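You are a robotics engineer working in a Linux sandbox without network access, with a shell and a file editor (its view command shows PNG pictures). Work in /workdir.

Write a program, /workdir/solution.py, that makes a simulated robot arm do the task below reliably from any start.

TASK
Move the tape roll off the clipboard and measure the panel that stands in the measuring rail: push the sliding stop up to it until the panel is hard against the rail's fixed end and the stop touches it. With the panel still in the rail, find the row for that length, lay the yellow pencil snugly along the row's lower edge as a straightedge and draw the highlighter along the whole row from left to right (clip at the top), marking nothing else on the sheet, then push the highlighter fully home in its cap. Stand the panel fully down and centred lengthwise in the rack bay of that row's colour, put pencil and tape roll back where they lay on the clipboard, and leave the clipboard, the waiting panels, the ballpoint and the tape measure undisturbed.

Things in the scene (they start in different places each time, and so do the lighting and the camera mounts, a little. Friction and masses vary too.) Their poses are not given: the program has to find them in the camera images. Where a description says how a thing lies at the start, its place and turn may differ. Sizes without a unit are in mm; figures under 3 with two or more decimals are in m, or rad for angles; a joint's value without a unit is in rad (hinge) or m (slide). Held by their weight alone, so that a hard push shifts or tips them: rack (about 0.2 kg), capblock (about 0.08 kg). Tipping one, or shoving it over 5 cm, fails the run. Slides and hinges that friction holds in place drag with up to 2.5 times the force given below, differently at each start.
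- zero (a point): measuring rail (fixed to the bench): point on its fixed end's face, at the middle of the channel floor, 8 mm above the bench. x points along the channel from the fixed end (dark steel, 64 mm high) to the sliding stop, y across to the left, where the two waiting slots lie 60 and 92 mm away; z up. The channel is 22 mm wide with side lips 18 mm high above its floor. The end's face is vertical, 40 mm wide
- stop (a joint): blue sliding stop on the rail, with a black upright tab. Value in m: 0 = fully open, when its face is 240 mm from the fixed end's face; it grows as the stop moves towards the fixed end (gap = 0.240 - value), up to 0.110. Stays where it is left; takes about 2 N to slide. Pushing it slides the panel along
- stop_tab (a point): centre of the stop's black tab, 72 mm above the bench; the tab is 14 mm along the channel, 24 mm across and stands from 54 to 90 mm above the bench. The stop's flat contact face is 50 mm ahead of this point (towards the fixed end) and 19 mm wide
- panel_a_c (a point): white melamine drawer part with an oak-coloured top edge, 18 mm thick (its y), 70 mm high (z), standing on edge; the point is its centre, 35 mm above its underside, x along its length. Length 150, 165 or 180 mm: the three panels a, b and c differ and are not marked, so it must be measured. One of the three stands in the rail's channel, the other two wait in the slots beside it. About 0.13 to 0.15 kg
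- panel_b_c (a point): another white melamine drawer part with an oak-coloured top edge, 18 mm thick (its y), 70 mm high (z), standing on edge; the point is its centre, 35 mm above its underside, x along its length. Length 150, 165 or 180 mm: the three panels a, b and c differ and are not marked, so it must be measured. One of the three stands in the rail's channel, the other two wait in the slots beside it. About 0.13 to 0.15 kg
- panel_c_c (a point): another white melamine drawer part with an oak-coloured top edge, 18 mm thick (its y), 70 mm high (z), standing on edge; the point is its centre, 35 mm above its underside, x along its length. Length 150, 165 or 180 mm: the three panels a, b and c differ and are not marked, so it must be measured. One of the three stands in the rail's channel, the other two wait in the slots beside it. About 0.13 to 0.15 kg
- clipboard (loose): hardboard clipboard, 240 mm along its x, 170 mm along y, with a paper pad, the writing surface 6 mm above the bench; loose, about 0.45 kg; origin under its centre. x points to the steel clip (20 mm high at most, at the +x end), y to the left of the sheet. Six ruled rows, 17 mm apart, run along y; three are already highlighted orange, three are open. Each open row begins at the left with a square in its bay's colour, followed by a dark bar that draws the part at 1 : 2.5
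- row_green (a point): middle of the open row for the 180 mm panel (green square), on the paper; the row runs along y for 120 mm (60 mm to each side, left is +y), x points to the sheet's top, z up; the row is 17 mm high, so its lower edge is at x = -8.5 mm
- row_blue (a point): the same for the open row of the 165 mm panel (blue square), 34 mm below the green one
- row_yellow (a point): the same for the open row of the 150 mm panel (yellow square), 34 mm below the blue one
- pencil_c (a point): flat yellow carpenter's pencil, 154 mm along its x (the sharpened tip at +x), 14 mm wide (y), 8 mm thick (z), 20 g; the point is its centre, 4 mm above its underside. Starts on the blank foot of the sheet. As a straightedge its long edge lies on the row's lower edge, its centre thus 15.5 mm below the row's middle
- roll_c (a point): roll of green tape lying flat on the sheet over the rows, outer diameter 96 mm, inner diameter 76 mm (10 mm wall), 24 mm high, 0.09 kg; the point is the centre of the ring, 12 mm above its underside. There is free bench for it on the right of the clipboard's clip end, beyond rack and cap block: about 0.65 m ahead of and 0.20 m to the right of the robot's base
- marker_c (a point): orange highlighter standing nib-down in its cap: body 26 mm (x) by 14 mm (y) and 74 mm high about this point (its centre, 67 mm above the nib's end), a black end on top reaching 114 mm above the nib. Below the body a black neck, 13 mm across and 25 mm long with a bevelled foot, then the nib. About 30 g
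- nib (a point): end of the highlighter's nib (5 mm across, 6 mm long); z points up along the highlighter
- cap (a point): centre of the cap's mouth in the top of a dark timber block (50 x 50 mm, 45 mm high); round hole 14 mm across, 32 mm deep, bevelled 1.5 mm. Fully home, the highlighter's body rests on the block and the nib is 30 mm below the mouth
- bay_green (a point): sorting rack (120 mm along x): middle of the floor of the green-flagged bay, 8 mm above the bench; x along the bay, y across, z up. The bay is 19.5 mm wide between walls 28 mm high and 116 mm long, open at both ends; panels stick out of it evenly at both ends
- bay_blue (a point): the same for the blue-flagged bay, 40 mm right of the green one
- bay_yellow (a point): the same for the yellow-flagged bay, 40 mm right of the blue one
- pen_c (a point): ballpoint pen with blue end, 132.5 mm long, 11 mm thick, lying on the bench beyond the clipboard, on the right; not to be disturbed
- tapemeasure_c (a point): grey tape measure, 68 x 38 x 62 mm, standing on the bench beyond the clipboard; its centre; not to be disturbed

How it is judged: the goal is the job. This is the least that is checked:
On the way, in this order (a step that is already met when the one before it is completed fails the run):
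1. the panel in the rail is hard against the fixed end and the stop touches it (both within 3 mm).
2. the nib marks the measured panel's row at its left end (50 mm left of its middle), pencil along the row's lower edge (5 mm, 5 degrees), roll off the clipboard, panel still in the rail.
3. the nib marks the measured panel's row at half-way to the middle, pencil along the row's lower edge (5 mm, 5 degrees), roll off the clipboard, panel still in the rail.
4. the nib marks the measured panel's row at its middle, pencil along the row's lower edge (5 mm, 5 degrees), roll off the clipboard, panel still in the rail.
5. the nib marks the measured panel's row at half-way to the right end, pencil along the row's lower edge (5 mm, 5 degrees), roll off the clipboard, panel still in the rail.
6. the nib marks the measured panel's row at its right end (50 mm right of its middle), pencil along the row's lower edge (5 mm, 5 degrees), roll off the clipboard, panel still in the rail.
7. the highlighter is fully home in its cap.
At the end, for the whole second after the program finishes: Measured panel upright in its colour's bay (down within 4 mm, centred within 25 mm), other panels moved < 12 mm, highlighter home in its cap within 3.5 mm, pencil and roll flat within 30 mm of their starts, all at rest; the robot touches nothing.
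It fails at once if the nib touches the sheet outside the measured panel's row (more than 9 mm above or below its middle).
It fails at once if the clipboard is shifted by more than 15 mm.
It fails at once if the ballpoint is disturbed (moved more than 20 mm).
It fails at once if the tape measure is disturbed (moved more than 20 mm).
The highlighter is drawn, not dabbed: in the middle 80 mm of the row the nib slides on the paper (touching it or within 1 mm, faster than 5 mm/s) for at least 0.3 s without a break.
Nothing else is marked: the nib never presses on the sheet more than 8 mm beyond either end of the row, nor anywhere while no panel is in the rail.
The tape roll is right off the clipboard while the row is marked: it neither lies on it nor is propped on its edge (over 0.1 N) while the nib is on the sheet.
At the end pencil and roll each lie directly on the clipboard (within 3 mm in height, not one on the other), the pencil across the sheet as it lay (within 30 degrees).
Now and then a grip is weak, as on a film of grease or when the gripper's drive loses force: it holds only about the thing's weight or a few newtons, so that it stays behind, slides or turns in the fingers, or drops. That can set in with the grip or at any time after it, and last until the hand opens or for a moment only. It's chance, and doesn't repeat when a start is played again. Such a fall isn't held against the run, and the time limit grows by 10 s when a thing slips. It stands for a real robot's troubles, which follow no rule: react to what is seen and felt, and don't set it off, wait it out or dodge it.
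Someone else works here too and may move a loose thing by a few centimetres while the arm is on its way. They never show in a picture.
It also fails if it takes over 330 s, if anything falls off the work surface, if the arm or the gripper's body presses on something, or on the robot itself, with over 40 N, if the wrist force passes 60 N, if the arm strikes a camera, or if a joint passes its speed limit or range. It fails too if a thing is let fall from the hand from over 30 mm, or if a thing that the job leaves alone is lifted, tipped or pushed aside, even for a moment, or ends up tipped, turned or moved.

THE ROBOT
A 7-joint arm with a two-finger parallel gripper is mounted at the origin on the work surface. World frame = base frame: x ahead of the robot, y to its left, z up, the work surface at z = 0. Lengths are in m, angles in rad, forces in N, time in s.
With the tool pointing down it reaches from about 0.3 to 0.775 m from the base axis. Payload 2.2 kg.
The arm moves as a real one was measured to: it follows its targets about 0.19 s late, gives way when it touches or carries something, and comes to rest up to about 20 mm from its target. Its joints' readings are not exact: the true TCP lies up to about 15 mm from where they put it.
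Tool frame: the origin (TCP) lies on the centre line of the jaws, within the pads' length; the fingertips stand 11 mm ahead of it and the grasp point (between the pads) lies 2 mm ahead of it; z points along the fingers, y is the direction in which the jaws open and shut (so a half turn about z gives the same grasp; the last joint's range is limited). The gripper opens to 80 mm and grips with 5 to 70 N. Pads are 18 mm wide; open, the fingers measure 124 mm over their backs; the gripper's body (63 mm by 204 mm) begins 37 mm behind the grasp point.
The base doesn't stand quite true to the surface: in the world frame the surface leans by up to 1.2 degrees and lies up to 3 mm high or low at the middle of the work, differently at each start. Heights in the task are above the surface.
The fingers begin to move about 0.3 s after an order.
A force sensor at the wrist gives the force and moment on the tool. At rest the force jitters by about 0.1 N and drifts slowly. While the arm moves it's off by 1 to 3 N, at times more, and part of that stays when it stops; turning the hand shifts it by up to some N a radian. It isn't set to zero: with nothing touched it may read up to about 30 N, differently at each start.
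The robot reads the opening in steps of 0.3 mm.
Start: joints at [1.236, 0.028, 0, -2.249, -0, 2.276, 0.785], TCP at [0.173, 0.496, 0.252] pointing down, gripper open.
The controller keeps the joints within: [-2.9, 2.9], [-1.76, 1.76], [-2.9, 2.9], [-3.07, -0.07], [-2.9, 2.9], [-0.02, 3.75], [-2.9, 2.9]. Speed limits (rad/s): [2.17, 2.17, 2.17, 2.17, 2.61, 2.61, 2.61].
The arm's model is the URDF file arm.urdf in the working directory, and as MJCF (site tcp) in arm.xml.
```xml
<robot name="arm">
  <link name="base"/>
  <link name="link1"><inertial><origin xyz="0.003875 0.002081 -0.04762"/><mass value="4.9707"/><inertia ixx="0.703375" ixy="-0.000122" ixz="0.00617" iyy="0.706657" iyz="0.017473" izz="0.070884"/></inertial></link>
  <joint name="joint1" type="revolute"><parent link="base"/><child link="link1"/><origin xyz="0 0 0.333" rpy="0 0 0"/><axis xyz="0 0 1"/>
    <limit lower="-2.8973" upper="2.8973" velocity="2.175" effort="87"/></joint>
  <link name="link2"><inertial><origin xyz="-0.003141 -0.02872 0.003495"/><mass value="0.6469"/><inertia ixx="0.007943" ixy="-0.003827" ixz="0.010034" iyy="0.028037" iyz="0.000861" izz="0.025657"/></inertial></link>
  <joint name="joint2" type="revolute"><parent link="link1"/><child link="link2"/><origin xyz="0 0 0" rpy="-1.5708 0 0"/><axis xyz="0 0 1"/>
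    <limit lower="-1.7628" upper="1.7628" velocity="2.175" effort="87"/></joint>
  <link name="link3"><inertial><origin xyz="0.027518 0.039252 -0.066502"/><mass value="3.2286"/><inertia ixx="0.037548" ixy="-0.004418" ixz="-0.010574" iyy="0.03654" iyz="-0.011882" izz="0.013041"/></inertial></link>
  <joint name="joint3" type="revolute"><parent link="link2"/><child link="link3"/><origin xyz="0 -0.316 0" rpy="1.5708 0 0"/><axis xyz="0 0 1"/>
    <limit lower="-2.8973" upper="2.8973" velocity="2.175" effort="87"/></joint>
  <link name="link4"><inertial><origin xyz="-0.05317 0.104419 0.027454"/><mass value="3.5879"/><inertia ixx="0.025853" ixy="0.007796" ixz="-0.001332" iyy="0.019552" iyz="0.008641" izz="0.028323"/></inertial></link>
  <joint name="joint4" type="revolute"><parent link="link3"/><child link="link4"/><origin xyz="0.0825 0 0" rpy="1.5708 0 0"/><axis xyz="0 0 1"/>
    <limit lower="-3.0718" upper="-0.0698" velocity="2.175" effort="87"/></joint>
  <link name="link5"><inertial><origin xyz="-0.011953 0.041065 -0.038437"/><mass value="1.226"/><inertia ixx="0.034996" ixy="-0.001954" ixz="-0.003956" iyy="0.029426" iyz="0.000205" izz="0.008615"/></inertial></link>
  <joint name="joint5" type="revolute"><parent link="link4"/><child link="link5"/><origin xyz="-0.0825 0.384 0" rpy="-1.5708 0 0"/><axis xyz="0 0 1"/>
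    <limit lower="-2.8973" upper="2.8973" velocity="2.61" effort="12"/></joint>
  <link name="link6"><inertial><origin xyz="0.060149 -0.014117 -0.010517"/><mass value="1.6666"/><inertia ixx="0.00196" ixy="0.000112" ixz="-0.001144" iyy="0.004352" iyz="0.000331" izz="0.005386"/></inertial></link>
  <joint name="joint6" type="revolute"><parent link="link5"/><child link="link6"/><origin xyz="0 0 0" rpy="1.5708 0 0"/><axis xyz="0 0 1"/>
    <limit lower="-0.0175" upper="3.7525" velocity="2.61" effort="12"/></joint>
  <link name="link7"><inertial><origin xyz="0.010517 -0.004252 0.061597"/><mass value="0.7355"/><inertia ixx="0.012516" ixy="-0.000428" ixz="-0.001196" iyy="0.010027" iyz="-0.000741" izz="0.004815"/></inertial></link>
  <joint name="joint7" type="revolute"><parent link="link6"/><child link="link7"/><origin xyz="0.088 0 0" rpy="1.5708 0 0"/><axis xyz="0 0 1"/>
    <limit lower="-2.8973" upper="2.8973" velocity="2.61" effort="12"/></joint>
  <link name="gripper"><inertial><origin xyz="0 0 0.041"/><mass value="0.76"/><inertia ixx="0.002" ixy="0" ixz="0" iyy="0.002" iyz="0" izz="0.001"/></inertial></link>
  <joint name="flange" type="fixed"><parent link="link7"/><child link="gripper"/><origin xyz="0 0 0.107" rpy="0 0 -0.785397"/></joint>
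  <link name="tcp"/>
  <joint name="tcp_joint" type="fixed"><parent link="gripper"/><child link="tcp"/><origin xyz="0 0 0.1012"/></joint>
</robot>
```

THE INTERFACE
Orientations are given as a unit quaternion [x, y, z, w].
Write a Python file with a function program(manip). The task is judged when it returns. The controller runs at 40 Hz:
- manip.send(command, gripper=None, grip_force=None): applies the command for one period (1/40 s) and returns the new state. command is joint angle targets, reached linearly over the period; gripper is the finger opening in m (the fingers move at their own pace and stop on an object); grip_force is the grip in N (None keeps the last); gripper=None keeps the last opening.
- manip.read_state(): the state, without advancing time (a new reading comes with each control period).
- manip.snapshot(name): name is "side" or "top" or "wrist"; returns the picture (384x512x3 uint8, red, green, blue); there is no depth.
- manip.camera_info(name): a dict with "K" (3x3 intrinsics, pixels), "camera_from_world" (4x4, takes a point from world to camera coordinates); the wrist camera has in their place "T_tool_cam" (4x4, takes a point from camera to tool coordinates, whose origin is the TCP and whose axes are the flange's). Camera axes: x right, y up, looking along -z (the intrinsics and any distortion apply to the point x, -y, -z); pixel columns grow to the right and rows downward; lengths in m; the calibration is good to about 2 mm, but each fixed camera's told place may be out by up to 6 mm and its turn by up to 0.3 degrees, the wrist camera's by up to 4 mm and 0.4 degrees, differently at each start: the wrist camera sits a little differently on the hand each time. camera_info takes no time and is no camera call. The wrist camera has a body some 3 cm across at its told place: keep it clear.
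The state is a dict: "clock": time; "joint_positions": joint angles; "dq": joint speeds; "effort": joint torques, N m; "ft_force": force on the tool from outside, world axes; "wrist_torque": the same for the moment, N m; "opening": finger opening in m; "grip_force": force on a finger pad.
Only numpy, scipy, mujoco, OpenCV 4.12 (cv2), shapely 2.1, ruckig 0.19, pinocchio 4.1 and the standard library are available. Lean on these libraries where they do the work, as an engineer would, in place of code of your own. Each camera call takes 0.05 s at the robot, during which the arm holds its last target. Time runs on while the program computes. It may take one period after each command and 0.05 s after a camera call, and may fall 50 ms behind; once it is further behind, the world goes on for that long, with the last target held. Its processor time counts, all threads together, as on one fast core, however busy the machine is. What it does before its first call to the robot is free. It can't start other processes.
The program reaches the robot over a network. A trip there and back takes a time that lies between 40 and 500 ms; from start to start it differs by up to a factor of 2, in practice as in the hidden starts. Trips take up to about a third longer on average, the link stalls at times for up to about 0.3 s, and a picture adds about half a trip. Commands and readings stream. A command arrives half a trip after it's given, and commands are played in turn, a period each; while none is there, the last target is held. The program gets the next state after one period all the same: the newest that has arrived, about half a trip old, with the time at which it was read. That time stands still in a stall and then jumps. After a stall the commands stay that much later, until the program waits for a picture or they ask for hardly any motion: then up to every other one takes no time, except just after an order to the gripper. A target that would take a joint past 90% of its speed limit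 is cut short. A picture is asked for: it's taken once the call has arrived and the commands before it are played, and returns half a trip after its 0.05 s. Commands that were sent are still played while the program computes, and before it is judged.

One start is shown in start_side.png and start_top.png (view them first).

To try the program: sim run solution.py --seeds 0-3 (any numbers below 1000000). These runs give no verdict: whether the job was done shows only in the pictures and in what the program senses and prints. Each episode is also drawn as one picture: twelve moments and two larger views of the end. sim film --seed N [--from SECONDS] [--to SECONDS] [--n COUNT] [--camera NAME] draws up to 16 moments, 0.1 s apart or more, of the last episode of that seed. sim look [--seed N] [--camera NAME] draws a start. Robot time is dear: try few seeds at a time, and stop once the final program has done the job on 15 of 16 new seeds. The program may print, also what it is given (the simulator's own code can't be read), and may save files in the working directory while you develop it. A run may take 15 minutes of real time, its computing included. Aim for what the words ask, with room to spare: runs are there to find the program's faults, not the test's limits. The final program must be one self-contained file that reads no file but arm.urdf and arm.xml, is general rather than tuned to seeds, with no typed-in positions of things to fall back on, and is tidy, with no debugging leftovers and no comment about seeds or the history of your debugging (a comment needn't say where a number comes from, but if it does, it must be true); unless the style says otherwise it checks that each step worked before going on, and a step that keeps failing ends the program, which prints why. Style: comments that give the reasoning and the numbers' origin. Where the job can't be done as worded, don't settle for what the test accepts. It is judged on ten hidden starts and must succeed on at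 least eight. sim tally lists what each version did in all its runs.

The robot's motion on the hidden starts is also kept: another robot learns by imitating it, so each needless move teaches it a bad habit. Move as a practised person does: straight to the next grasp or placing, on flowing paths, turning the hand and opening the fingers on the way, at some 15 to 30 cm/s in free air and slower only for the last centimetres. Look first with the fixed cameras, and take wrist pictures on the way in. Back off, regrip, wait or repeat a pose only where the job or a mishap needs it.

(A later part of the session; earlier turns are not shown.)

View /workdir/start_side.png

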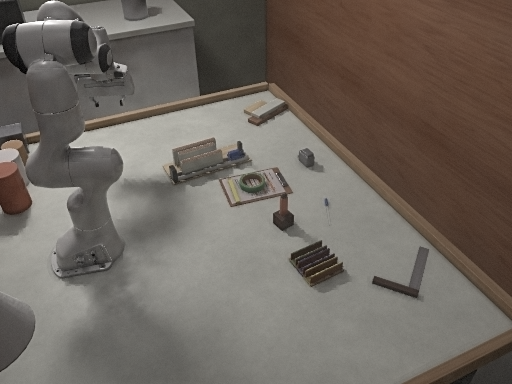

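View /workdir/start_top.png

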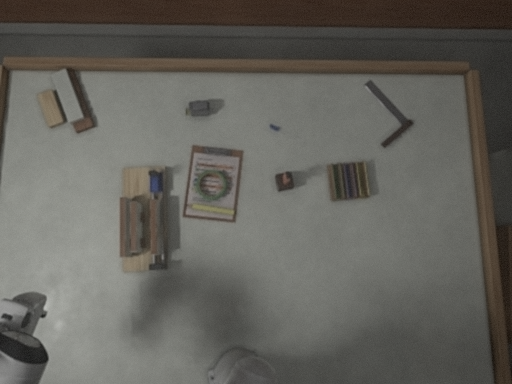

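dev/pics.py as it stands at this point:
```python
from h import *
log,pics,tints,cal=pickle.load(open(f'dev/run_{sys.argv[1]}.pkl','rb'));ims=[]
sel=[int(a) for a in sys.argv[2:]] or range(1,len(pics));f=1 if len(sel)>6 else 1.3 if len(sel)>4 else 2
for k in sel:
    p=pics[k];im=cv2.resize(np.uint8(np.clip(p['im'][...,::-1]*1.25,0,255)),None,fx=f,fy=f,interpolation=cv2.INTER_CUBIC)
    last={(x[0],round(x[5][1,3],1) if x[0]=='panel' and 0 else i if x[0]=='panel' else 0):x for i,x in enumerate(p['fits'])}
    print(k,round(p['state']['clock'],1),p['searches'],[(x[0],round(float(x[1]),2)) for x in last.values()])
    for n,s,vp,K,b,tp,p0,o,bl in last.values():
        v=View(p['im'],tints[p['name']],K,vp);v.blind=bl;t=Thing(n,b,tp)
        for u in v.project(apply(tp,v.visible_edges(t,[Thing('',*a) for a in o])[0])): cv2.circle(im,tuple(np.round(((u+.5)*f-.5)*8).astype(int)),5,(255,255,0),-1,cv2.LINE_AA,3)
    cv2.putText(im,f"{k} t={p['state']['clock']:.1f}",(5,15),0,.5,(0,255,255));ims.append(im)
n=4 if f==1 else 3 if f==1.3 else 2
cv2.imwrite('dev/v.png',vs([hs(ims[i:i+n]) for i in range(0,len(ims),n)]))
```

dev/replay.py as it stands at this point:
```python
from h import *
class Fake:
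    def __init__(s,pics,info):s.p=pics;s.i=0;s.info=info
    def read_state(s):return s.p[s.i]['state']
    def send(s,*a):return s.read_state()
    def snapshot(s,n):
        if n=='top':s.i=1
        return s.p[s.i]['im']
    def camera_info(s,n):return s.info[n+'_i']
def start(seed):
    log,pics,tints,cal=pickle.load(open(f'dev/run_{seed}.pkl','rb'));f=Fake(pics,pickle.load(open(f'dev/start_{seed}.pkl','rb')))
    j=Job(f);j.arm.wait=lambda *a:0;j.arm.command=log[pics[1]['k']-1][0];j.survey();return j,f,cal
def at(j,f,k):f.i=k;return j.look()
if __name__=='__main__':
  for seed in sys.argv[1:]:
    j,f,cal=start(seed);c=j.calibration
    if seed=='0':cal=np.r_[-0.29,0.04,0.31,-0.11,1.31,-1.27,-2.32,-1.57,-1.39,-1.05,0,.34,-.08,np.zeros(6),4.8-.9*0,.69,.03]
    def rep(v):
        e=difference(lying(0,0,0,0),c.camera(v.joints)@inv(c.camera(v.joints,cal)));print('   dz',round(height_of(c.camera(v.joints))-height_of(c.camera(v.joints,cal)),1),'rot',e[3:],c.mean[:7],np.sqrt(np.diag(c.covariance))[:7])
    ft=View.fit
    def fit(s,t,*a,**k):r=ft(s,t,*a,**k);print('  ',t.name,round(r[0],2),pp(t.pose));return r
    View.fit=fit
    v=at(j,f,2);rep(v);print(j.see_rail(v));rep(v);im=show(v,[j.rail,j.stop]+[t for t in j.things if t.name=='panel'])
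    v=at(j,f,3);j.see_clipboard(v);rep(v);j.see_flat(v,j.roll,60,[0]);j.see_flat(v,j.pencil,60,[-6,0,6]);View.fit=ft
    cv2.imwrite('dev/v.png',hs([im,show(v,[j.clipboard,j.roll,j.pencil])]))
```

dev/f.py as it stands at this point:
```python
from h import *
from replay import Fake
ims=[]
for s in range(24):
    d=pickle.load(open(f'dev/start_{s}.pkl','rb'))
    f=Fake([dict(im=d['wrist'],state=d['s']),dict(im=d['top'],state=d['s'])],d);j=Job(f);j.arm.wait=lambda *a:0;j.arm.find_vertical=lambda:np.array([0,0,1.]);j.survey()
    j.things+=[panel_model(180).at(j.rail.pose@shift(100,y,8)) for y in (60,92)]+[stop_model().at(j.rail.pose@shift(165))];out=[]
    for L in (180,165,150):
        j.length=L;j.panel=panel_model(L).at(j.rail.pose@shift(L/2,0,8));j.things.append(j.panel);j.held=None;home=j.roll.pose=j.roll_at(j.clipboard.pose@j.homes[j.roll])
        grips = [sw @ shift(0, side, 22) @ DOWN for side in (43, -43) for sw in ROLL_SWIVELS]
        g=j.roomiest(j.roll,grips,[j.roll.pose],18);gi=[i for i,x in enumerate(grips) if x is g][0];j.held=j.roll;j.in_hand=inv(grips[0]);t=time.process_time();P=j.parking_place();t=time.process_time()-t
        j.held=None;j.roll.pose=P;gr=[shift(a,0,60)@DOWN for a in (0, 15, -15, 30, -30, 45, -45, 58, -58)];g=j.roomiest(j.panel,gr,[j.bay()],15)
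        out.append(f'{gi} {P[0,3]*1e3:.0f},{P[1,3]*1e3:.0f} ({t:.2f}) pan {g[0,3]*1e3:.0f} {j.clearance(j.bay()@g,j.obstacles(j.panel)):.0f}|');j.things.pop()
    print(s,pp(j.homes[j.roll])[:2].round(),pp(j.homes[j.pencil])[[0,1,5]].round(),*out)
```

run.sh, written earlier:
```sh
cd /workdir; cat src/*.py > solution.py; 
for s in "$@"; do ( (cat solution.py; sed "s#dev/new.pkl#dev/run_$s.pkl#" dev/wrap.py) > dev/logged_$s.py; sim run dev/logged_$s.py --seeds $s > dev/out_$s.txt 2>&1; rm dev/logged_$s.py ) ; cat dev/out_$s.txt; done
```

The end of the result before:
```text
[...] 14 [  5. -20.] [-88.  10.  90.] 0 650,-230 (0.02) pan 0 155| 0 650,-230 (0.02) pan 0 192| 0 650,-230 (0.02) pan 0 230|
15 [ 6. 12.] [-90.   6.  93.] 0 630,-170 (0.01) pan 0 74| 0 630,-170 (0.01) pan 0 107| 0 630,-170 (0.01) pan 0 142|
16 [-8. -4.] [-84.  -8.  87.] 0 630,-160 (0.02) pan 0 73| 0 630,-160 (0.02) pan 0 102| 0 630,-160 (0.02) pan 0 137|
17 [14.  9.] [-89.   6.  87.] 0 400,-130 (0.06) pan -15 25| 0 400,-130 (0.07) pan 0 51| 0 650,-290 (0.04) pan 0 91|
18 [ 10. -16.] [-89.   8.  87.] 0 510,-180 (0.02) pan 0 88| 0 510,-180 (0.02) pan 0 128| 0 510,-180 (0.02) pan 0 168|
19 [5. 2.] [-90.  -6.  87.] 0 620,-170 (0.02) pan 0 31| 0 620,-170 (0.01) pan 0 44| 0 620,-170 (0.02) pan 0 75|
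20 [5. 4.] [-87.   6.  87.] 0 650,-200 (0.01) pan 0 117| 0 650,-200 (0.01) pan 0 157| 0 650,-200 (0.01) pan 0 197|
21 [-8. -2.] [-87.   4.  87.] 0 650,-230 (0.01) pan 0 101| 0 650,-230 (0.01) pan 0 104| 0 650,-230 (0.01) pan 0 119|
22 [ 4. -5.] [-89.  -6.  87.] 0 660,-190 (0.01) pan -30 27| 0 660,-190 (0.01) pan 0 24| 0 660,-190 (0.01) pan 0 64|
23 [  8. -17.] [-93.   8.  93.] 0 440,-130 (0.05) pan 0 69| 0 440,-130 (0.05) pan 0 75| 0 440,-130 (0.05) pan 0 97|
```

```bash
cd /workdir && bash dev/run.sh 7 9 10 11 | grep -v "drawn\|^1 run"
```

```text
seed 7: ran (70.7 s, 1.98 s of it while the program computed)
  peaks (forces smoothed over 0.04 s; joint_speed as a share of its limit): {'wrist_N': 13.4, 'joint_speed': 0.65}
  printed:
      8.8 s  stop home with 13 N at 166.2 mm: the 165 mm panel, blue
     23.4 s  pencil lies -0.2 mm across, +0.4 mm along, +0.0 degrees from its place
     35.1 s  stroke pressed with 3.5 to 2.1 N, ending +1.3 mm short, -0.5 mm up
     41.0 s  highlighter home (-1.5 mm)
     54.0 s  panel in the blue bay, -1.5 mm from its middle, -2.5 mm up
     61.7 s  pencil lies -1.4 mm across, +0.5 mm along, +0.1 degrees from its place
     69.1 s  tape roll back, 0.9 mm from its place
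     69.1 s  done
    cal [0.07, 0.43, 0.25, 0.02, 1.3, -1.1, -2.41, 1.57, 1.23, -1.02, 0.26, 0.04, -0.01, 2.0, 0.8, -0.58]
seed 9: ran (72.19 s, 1.93 s of it while the program computed)
  peaks (forces smoothed over 0.04 s; joint_speed as a share of its limit): {'wrist_N': 10.98, 'joint_speed': 0.63}; upsets: ['rack was moved 22 mm at 14.5 s']
  printed:
      8.0 s  stop home with 10 N at 146.8 mm: the 150 mm panel, yellow
     23.3 s  pencil lies -2.1 mm across, +0.2 mm along, +0.0 degrees from its place
     35.0 s  stroke pressed with 4.0 to 3.0 N, ending +1.2 mm short, -0.6 mm up
     40.9 s  highlighter home (+1.4 mm)
     49.8 s  the panel has slid -3 mm and turned -3 degrees
     54.4 s  panel in the yellow bay, -4.4 mm from its middle, -2.5 mm up
     62.1 s  pencil lies -1.9 mm across, +0.5 mm along, +0.3 degrees from its place
     70.6 s  tape roll back, 0.8 mm from its place
     70.6 s  done
    cal [0.08, 0.38, 0.24, 0.14, 1.14, -1.19, -2.35, -1.16, 0.6, -0.35, -0.02, 0.0, -0.05, 0.36, -0.44, 0.73]
seed 10: ran (75.76 s, 1.96 s of it while the program computed)
  peaks (forces smoothed over 0.04 s; joint_speed as a share of its limit): {'wrist_N': 10.34, 'joint_speed': 0.68}
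  printed:
      8.5 s  stop home with 9 N at 174.8 mm: the 180 mm panel, green
     25.2 s  pencil lies -0.2 mm across, +0.2 mm along, -0.1 degrees from its place
     36.8 s  stroke pressed with 1.4 to 2.6 N, ending +0.7 mm short, -0.0 mm up
     42.8 s  highlighter home (-1.4 mm)
     52.5 s  the panel has slid 2 mm and turned 2 degrees
     57.2 s  panel in the green bay, +0.0 mm from its middle, -3.0 mm up
     64.9 s  pencil lies -1.3 mm across, +0.1 mm along, -0.1 degrees from its place
     74.1 s  tape roll back, 0.4 mm from its place
     74.1 s  done
    cal [0.05, 0.37, 0.25, 0.01, 1.16, -1.15, -2.54, 2.63, -0.54, -4.06, 0.1, 0.17, 0.12, 2.38, 0.36, 0.89]
seed 11: ran (75.41 s, 1.91 s of it while the program computed)
  peaks (forces smoothed over 0.04 s; joint_speed as a share of its limit): {'wrist_N': 13.89, 'joint_speed': 0.65}
  printed:
      9.3 s  stop home with 13 N at 182.0 mm: the 180 mm panel, green
     23.7 s  pencil lies -0.7 mm across, +0.3 mm along, +0.2 degrees from its place
     35.2 s  stroke pressed with 4.4 to 3.6 N, ending +2.1 mm short, -0.4 mm up
     41.0 s  highlighter home (+0.9 mm)
     46.8 s  racking the panel: the panel slipped out of the fingers
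     58.8 s  panel in the green bay, -0.0 mm from its middle, -4.1 mm up
     66.6 s  pencil lies -1.9 mm across, +0.1 mm along, +0.2 degrees from its place
     73.9 s  tape roll back, 4.5 mm from its place
     73.9 s  done
    cal [0.08, 0.2, 0.26, 0.06, 1.24, -1.24, -2.31, -0.35, -1.38, -3.91, 0.12, -0.15, -0.32, -0.66, -0.45, -0.48]
```

```bash
cd /workdir && python3 dev/pics.py 9 10 11 12; cat > dev/f.py <<'E'
from replay import *
log,pics,tints,cal=pickle.load(open(f'dev/run_9.pkl','rb'))
for x in pics[11]['fits']:print(x[0],x[1],difference(x[6],x[5]))
for k in (5,):
    for l in log[pics[k]['k']-110:pics[k]['k']-20:3]:print(round(l[1]['clock'],2),pp(l[2]@DOWN),pp(l[3]@DOWN),l[1]['ft_force']-l[4],round(l[1]['opening']*1e3,1),round(l[1]['grip_force'],1))
log,pics,tints,cal=pickle.load(open(f'dev/run_11.pkl','rb'))
for l in log[pics[10]['k']+50:pics[11]['k']:3]:print(round(l[1]['clock'],2),pp(l[2]@DOWN),pp(l[3]@DOWN),l[1]['ft_force']-l[4],round(l[1]['opening']*1e3,1),round(l[1]['grip_force'],1))
for seed in (9,10,11,7,8):
    j,f,cal=start(seed);c=j.calibration;log=pickle.load(open(f'dev/run_{seed}.pkl','rb'))[0];L={9:150,10:180,11:180,7:165,8:150}[seed]
    v=at(j,f,2);j.see_rail(v);k=f.p[2]['k'];F=[(l[1]['ft_force']-l[4])@j.rail.pose[:3,0] for l in log[k:k+260]];i=k+np.argmax(F)
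    a=offset(j.rail.pose,j.arm.tool_pose(log[i][1]['joint_positions']))-[TAB_TO_TCP+L,0,72];m=c.mean[:22].copy()
    rel=inv(v.pose)@j.rail.pose;c.mean[:22]=cal[:22];c.publish();r=rail_model().at(c.camera(v.joints)@rel)
    print(seed,a,offset(r.pose,j.arm.tool_pose(log[i][1]['joint_positions']))-[TAB_TO_TCP+L,0,72],(cal[:22]-m)[np.r_[:13,19:22]])
E
python3 dev/f.py
```

View /workdir/dev/v.png

```text
10 43.5 [('panel', 0.87)] [('panel', 1.0)]
11 49.8 [('rack', 0.72)] [('panel', 0.92), ('rack', 0.88)]
12 54.4 [] [('panel', 1.0)]
panel 0.9215686274509803 [ 3.17  0.44 -2.85 -0.   -3.02 -0.1 ]
rack 0.8751226850732862 [-2.75  0.73 -0.17 -0.14 -0.03 -0.89]
20.32 [456.38  53.84  18.5    0.    -0.    97.38] [459.02  54.32  17.54  -0.12  -0.01  97.39] [ 0.38 -0.37 -0.44] 13.5 25.0
20.4 [456.38  53.84  19.95   0.    -0.    97.38] [459.03  54.31  17.55  -0.12  -0.01  97.39] [ 0.04 -0.59 -0.04] 13.5 25.0
20.48 [456.38  53.84  25.52   0.    -0.    97.38] [459.04  54.32  17.55  -0.12  -0.01  97.39] [ 0.33 -0.64 -0.61] 13.5 25.0
20.54 [457.36  53.77  31.08   0.    -0.    97.32] [459.04  54.31  17.55  -0.12  -0.01  97.39] [ 0.28 -0.62 -0.27] 13.5 25.0
20.61 [462.54  53.42  32.54   0.    -0.    96.99] [459.87  54.38  18.9   -0.27  -0.01  97.38] [ 1.1  -0.21 -2.31] 13.5 25.0
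20.69 [472.13  52.77  32.54   0.    -0.    96.37] [460.05  54.33  24.87  -0.19   0.01  97.38] [ 0.61 -0.85 -0.8 ] 13.5 25.0
20.77 [483.63  52.    32.54   0.    -0.    95.63] [460.29  54.19  30.7    0.01   0.    97.27] [-0.26 -1.41  0.49] 13.5 25.0
20.85 [493.57  51.33  32.44   0.    -0.    95.  ] [465.29  54.03  33.34   0.04  -0.03  96.93] [-0.99  0.71 -0.57] 13.5 25.0
20.86 [499.26  50.95  31.95   0.    -0.    94.63] [466.16  53.98  33.51   0.04  -0.04  96.86] [-1.34  0.27 -0.47] 13.5 25.0
21.0 [500.55  50.86  31.24   0.    -0.    94.55] [487.61  52.54  35.44   0.01  -0.02  95.39] [ 0.63 -1.51 -1.07] 13.5 25.0
21.07 [500.55  50.86  29.84  -0.     0.    94.55] [497.61  51.72  35.13   0.03  -0.01  94.79] [ 1.86 -0.83  0.32] 13.5 25.0
21.15 [500.55  50.86  27.31  -0.     0.    94.55] [503.41  51.27  33.8    0.07  -0.01  94.47] [ 0.96 -0.62 -0.69] 13.5 25.0
21.23 [500.55  50.86  24.07  -0.     0.    94.55] [505.35  51.17  31.99   0.15  -0.01  94.31] [ 1.15 -0.47 -1.49] 13.5 25.0
21.3 [500.55  50.86  20.82  -0.     0.    94.55] [504.64  51.12  30.54   0.31  -0.01  94.29] [ 0.32 -0.6  -0.65] 13.5 25.0
21.38 [500.55  50.86  18.27  -0.     0.    94.55] [504.04  51.06  29.46   0.42  -0.01  94.29] [-0.19 -1.33 -0.38] 13.5 25.0
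21.44 [500.55  50.86  16.87  -0.     0.    94.55] [504.1   51.09  27.93   0.31  -0.02  94.29] [-0.08 -0.59 -0.12] 13.5 25.0
21.52 [500.55  50.86  16.54  -0.     0.    94.55] [504.03  51.11  25.21   0.15  -0.02  94.31] [-0.23 -1.06 -0.78] 13.5 25.0
21.6 [500.55  50.86  16.54  -0.     0.    94.55] [503.48  51.15  21.58   0.08  -0.01  94.39] [ 0.3  -0.58 -1.05] 13.5 25.0
21.66 [500.55  50.86  16.54  -0.     0.    94.55] [503.03  51.12  19.31   0.05  -0.    94.42] [-0.1  -0.07 -0.68] 13.5 25.0
21.73 [500.55  50.86  16.54  -0.     0.    94.55] [502.68  51.15  17.52   0.03  -0.    94.44] [-5.94 -1.11 10.73] 13.5 25.0
21.81 [500.55  50.86  16.54  -0.     0.    94.55] [503.11  51.19  17.74  -0.03   0.    94.45] [ 0.28 -0.59 -0.11] 13.5 25.0
21.9 [500.55  50.86  16.54  -0.     0.    94.55] [503.08  51.16  17.69  -0.03   0.    94.45] [ 0.59 -0.6  -0.39] 13.5 25.0
21.97 [500.55  50.86  16.54  -0.     0.    94.55] [503.02  51.16  17.59  -0.02   0.    94.45] [-0.09 -0.39  0.37] 13.5 25.0
22.05 [500.55  50.86  16.54  -0.     0.    94.55] [503.02  51.17  17.59  -0.02   0.    94.45] [-0.   -0.37  0.48] 13.5 25.0
22.12 [500.55  50.86  16.57  -0.     0.    94.55] [503.01  51.16  17.58  -0.02   0.    94.45] [-0.02 -0.34 -0.18] 15.3 0.0
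22.18 [500.55  50.86  18.17  -0.     0.    94.55] [502.98  51.16  17.51  -0.01   0.    94.45] [ 0.77 -0.43  0.05] 20.5 0.0
22.27 [500.55  50.86  23.97  -0.     0.    94.55] [502.89  51.14  17.38   0.01   0.    94.45] [ 0.13 -0.39 -0.34] 28.6 0.0
22.34 [500.55  50.86  34.68  -0.     0.    94.55] [502.82  51.15  17.25   0.02   0.    94.45] [ 0.09 -0.5  -0.41] 34.3 0.0
22.42 [500.55  50.86  49.43  -0.     0.    94.55] [502.77  51.15  17.17   0.03   0.    94.45] [ 0.22 -0.48 -0.27] 35.6 0.0
22.5 [500.55  50.86  66.27  -0.     0.    94.55] [503.    51.17  17.52  -0.01   0.    94.45] [-0.2   0.05 -1.41] 35.9 0.0
45.58 [481.18 247.92  68.    -0.     0.    -6.36] [481.58 248.25  68.56  -0.    -0.07  -6.31] [ 0.35 -0.06  0.16] 35.9 0.0
45.66 [481.18 247.92  68.    -0.     0.    -6.36] [481.75 248.31  68.5   -0.    -0.08  -6.31] [ 0.22 -0.23  0.24] 35.9 0.0
45.74 [481.18 247.92  68.    -0.     0.    -6.36] [481.79 248.36  68.51   0.    -0.08  -6.31] [ 0.34 -0.13  0.14] 35.9 0.0
45.82 [481.18 247.92  68.    -0.     0.    -6.36] [481.82 248.35  68.52   0.    -0.08  -6.31] [ 0.13 -0.23 -0.1 ] 34.3 0.0
45.88 [481.18 247.92  68.    -0.     0.    -6.36] [481.82 248.37  68.52   0.    -0.08  -6.31] [-0.06 -0.32  0.23] 29.1 0.0
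45.88 [481.18 247.92  68.    -0.     0.    -6.36] [481.82 248.37  68.52   0.    -0.08  -6.31] [-0.06 -0.32  0.23] 29.1 0.0
46.04 [481.18 247.92  68.02  -0.     0.    -6.36] [481.86 248.35  68.51   0.    -0.08  -6.33] [-0.32 -0.12 -0.06] 17.7 59.9
46.12 [481.18 247.92  69.09  -0.     0.    -6.36] [481.85 248.36  68.51   0.    -0.08  -6.33] [-0.2  -0.05  0.61] 17.7 59.9
46.18 [481.18 247.92  73.19  -0.     0.    -6.36] [481.87 248.33  68.51   0.    -0.08  -6.35] [-1.   -0.37  1.46] 17.9 30.2
46.27 [481.18 247.92  81.31  -0.     0.    -6.36] [481.89 248.32  68.5    0.    -0.08  -6.39] [-1.26 -0.82  0.44] 17.9 20.9
46.34 [481.18 247.92  93.52  -0.     0.    -6.36] [482.04 248.39  68.85   0.02  -0.11  -6.4 ] [-0.66 -1.3  -2.16] 17.9 20.6
46.4 [481.18 247.92 109.16  -0.     0.    -6.36] [482.15 248.3   70.73  -0.02  -0.07  -6.41] [-0.12  0.06 -3.24] 17.9 20.6
46.49 [481.18 247.92 127.06  -0.     0.    -6.36] [482.53 248.27  79.81  -0.07  -0.03  -6.44] [ 0.28  0.21 -3.71] 17.7 20.6
46.56 [481.18 247.92 145.75  -0.     0.    -6.36] [482.66 248.31  91.02  -0.11   0.01  -6.43] [-0.18  0.84 -1.63] 13.5 0.0
46.63 [481.18 247.92 162.92  -0.     0.    -6.36] [483.03 248.57 108.14  -0.09  -0.03  -6.41] [ 1.67 -0.23 -0.27] 2.9 0.0
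46.69 [481.18 247.92 173.08  -0.     0.    -6.36] [483.17 248.73 123.6   -0.08  -0.06  -6.4 ] [0.6  0.81 0.23] 0.8 0.0
46.78 [481.18 247.92 176.83  -0.     0.    -6.36] [482.86 248.66 148.89  -0.06  -0.1   -6.4 ] [0.37 0.04 0.64] 0.5 0.0
46.87 [481.18 247.92 176.83  -0.     0.    -6.36] [481.81 248.19 169.34  -0.06  -0.1   -6.39] [-0.18  0.52  0.61] 0.5 0.0
46.94 [481.18 247.92 176.83  -0.     0.    -6.36] [481.17 247.93 180.17  -0.06  -0.11  -6.39] [-0.73 -0.42  1.83] 0.5 0.0
47.02 [481.18 247.92 176.83  -0.     0.    -6.36] [480.97 247.86 183.48  -0.04  -0.14  -6.38] [ 0.1  -0.37  1.92] 0.5 0.0
47.09 [481.18 247.92 176.83  -0.     0.    -6.36] [480.82 247.76 183.01  -0.07  -0.09  -6.38] [ 0.06 -0.22 -0.55] 0.5 0.0
47.17 [481.18 247.92 176.83  -0.     0.    -6.36] [480.81 247.79 183.01  -0.07  -0.09  -6.37] [ 0.28 -0.05 -0.31] 0.5 0.0
47.24 [481.18 247.92 176.83  -0.     0.    -6.36] [480.8  247.78 183.    -0.07  -0.08  -6.37] [ 0.46 -0.19 -0.06] 0.8 0.0
47.31 [481.18 247.92 176.83  -0.     0.    -6.36] [480.8  247.77 182.99  -0.07  -0.08  -6.37] [ 0.21 -0.11  0.14] 5.2 0.0
47.38 [481.18 247.92 176.83  -0.     0.    -6.36] [480.8  247.79 183.01  -0.07  -0.09  -6.37] [ 0.29 -0.21  0.15] 11.2 0.0
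47.39 [482.69 247.79 176.98  -0.     0.    -6.36] [480.8  247.77 182.99  -0.07  -0.09  -6.37] [ 0.11 -0.29 -0.05] 13.0 0.0
47.53 [488.01 247.32 177.52  -0.     0.    -6.36] [480.81 247.78 183.    -0.07  -0.08  -6.37] [ 0.12 -0.1   0.25] 27.0 0.0
47.62 [492.28 246.95 177.95  -0.     0.    -6.35] [480.8  247.77 182.99  -0.07  -0.08  -6.37] [ 0.05 -0.13 -0.12] 34.1 0.0
47.68 [492.78 246.91 178.    -0.     0.    -6.35] [481.06 247.83 183.01  -0.06  -0.09  -6.37] [-1.12 -0.2   0.19] 35.6 0.0
47.76 [492.78 246.91 178.    -0.     0.    -6.35] [484.57 247.99 182.88  -0.01  -0.15  -6.35] [-1.22 -0.31  0.22] 35.9 0.0
9 [-3.48  0.   -0.18] [-3.72  1.26 -0.41] [ 0.08  0.04  0.05 -0.01 -0.19 -0.06  0.32 -0.02 -0.06 -0.18  0.01  0.03  0.01 -0.03 -0.16  0.03]
10 [-5.17  0.17  0.13] [-5.3   2.26 -0.13] [ 0.05  0.03  0.06 -0.07 -0.2  -0.23  0.14 -0.24 -0.08 -0.29  0.02  0.12  0.    0.9  -0.22  0.03]
11 [ 1.63 -0.14  0.03] [-0.69  1.33 -0.35] [ 0.06 -0.09  0.02 -0.01 -0.34  0.16  0.5   0.05  0.26 -0.27  0.18 -0.01  0.02 -0.41 -0.13  0.02]
7 [1.16 0.39 0.67] [-0.12  1.81  0.35] [ 0.1   0.05  0.06 -0.01 -0.18 -0.05  0.45 -0.07  0.31 -0.4   0.23  0.06  0.02  0.22 -0.19 -0.05]
8 [-0.17 -0.14 -0.15] [-1.46  1.17 -0.27] [ 0.01 -0.    0.1  -0.05 -0.22  0.04  0.07 -0.02  0.18 -0.29  0.14  0.02  0.01 -0.18 -0.16 -0.03]
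```

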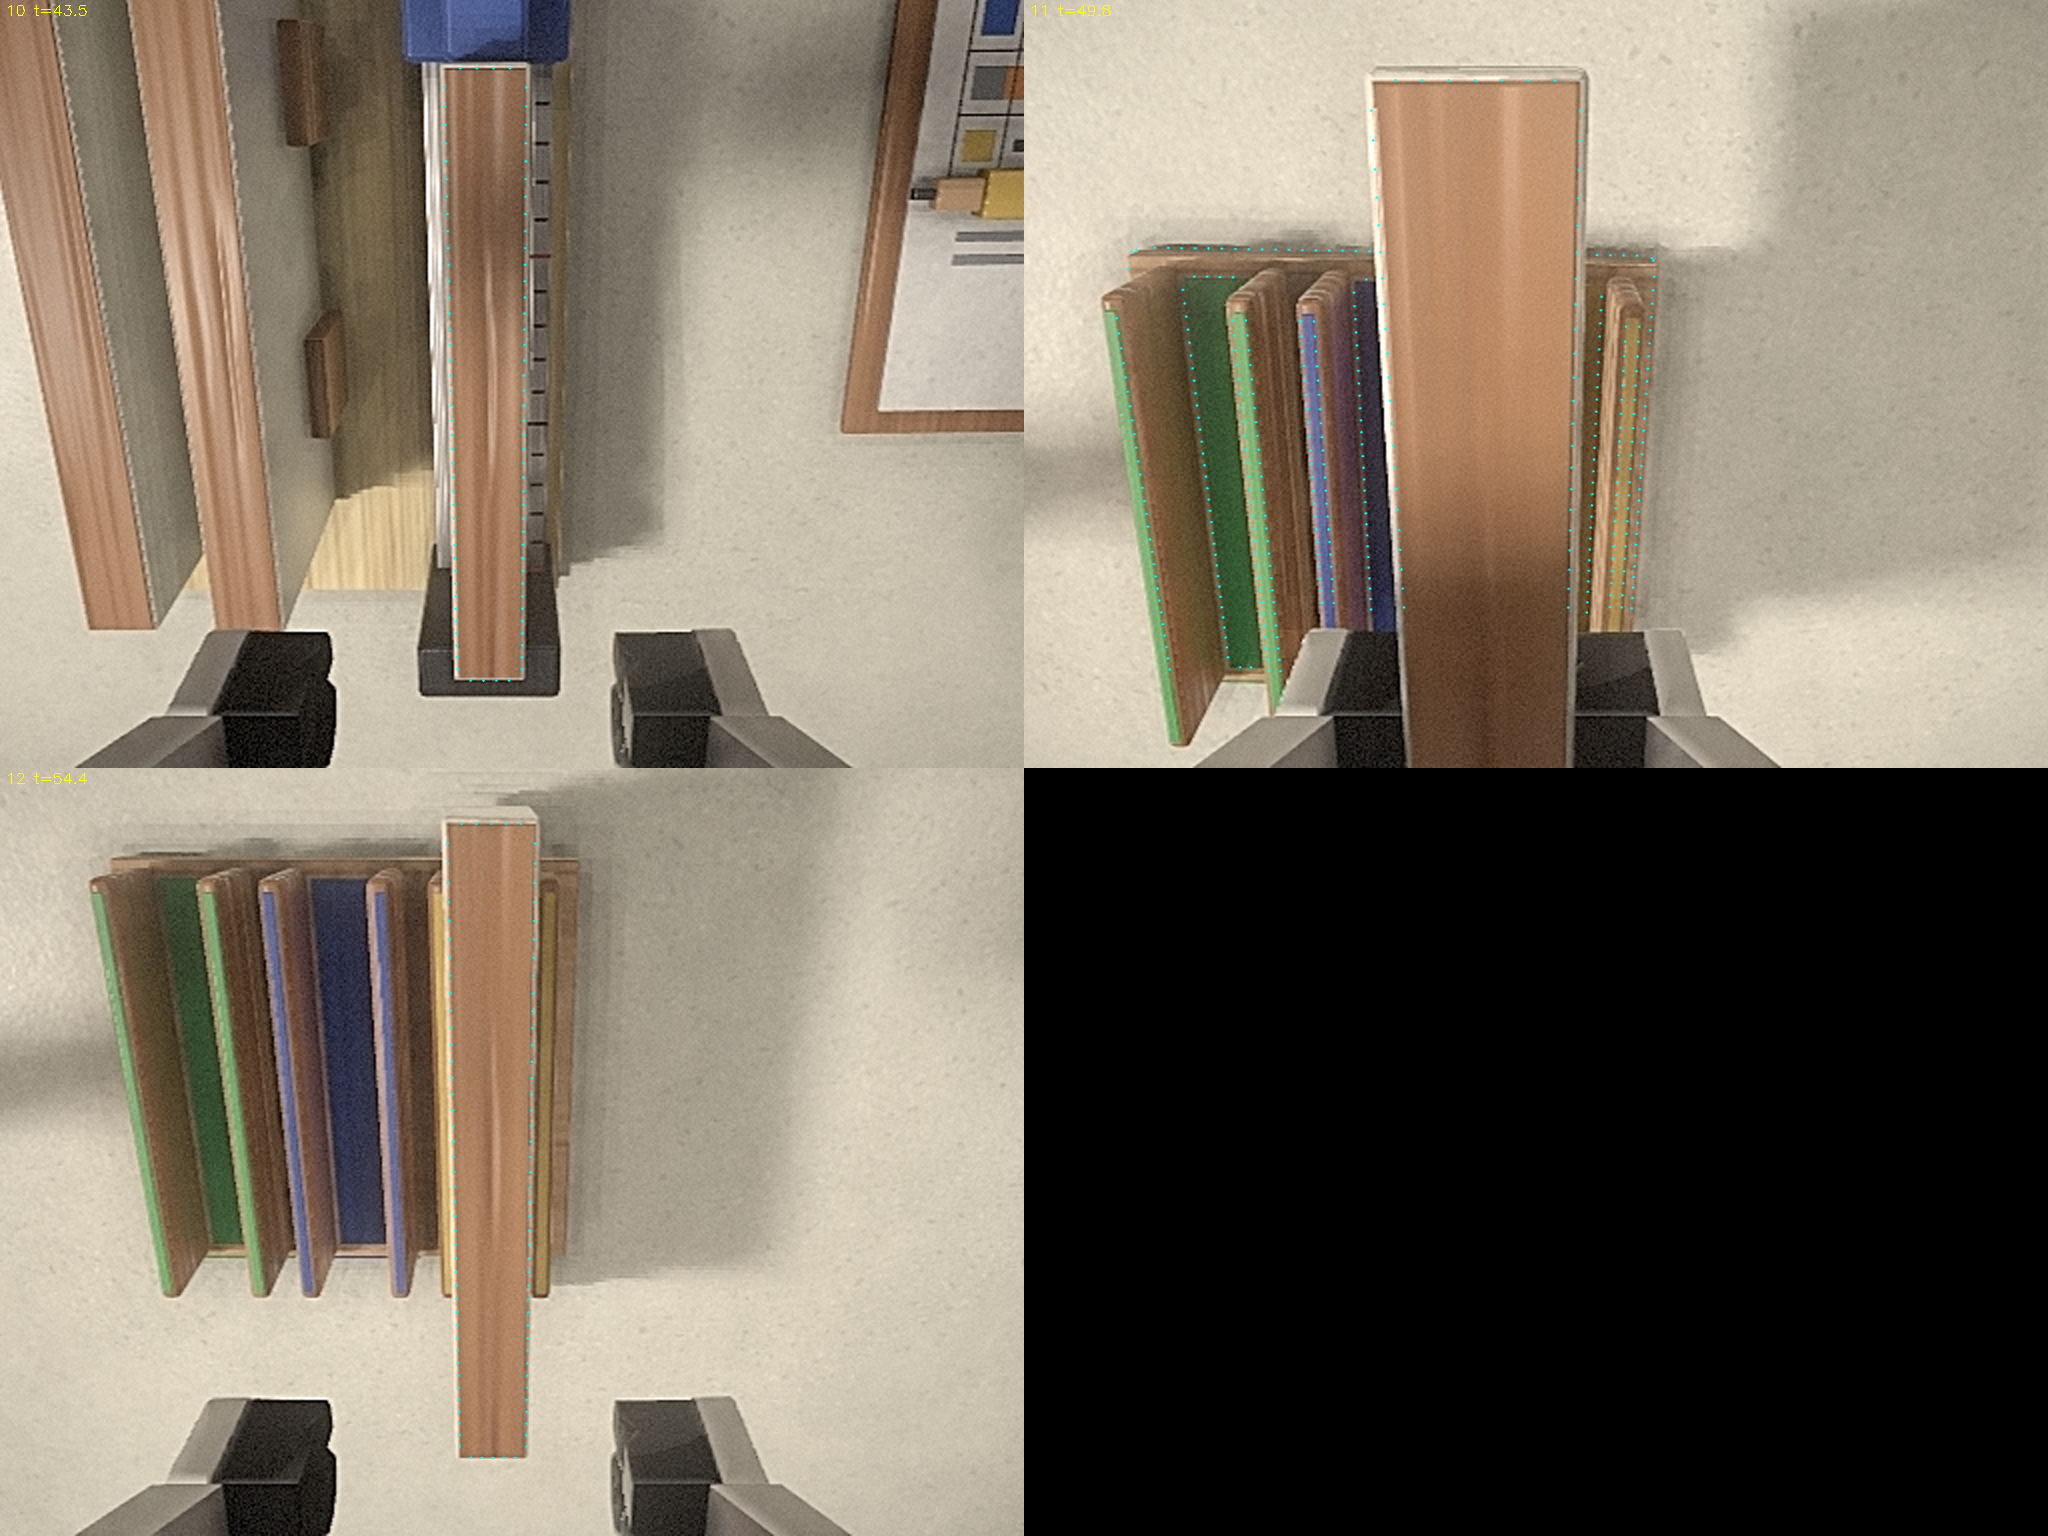

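```bash
cd /workdir && grep -i "armature\|damping\|friction" arm.xml | head -5; cat > dev/f.py <<'E'
from replay import *
j,f,cal=start(9);a=j.arm;X=[];Y=[]
for seed in (9,10,7):
    log=pickle.load(open(f'dev/run_{seed}.pkl','rb'))[0]
    S={round(l[1]['clock'],4):l[1] for l in log};T=sorted(S)
    for t0,t1,t2 in zip(T,T[1:],T[2:]):
        if t2-t0>.07:continue
        s=S[t1];dq=np.array(s['dq']);dd=(np.array(S[t2]['dq'])-S[t0]['dq'])/(t2-t0);q=np.array(s['joint_positions'])
        if .016<s['opening']<.02 or .008<s['opening']<.012 or s['opening']<.002:continue
        g=a.rigid_torque(q,a.gravity);m=a.rigid_torque(q,0,0,dd)
        X.append([m,dd,np.sign(dq),dq,np.ones(7),g]);Y.append(s['effort']-a.rigid_torque(q,a.gravity,dq))
X=np.array(X);Y=np.array(Y)
for i in (0,1,3,4,5,6):
    m=np.abs(X[:,3,i])>.02;A=X[m,:,i];w=np.linalg.lstsq(A,Y[m,i],rcond=None)[0];print(i+1,m.sum(),w.round(3),np.std(A@w-Y[m,i]),np.std(A[:,0]))
E
python3 dev/f.py
```

```text
      <joint name="joint1" axis="0 0 1" range="-2.8973 2.8973" armature="0.0796"/>
        <joint name="joint2" axis="0 0 1" range="-1.7628 1.7628" armature="0.0638"/>
          <joint name="joint3" axis="0 0 1" range="-2.8973 2.8973" armature="0.0486"/>
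            <joint name="joint4" axis="0 0 1" range="-3.0718 -0.0698" armature="0.003"/>
              <joint name="joint5" axis="0 0 1" range="-2.8973 2.8973" armature="0.0366"/>
1 1973 [ 1.04  0.06  1.06 -0.44 -0.52 -1.23] 0.4068976352969326 1.1215299578655415
2 2985 [ 0.93  0.11  1.29 -0.47 -0.47  0.05] 0.30629205372243756 1.7619308966485678
4 2345 [ 0.91  0.11  0.96 -0.33 -0.57  0.07] 0.27519588021449304 0.7423844464838107
5 379 [ 0.79  0.03  0.81 -0.04 -0.15 -0.  ] 0.04044130590960325 0.05150182317248056
6 2767 [ 0.72  0.02  0.74  0.09  3.98 -1.71] 0.07013900171494558 0.10826698182957585
7 2136 [ 0.24  0.04  0.54 -0.05 -0.   -0.11] 0.020747741853876803 0.0074806678134154495
```

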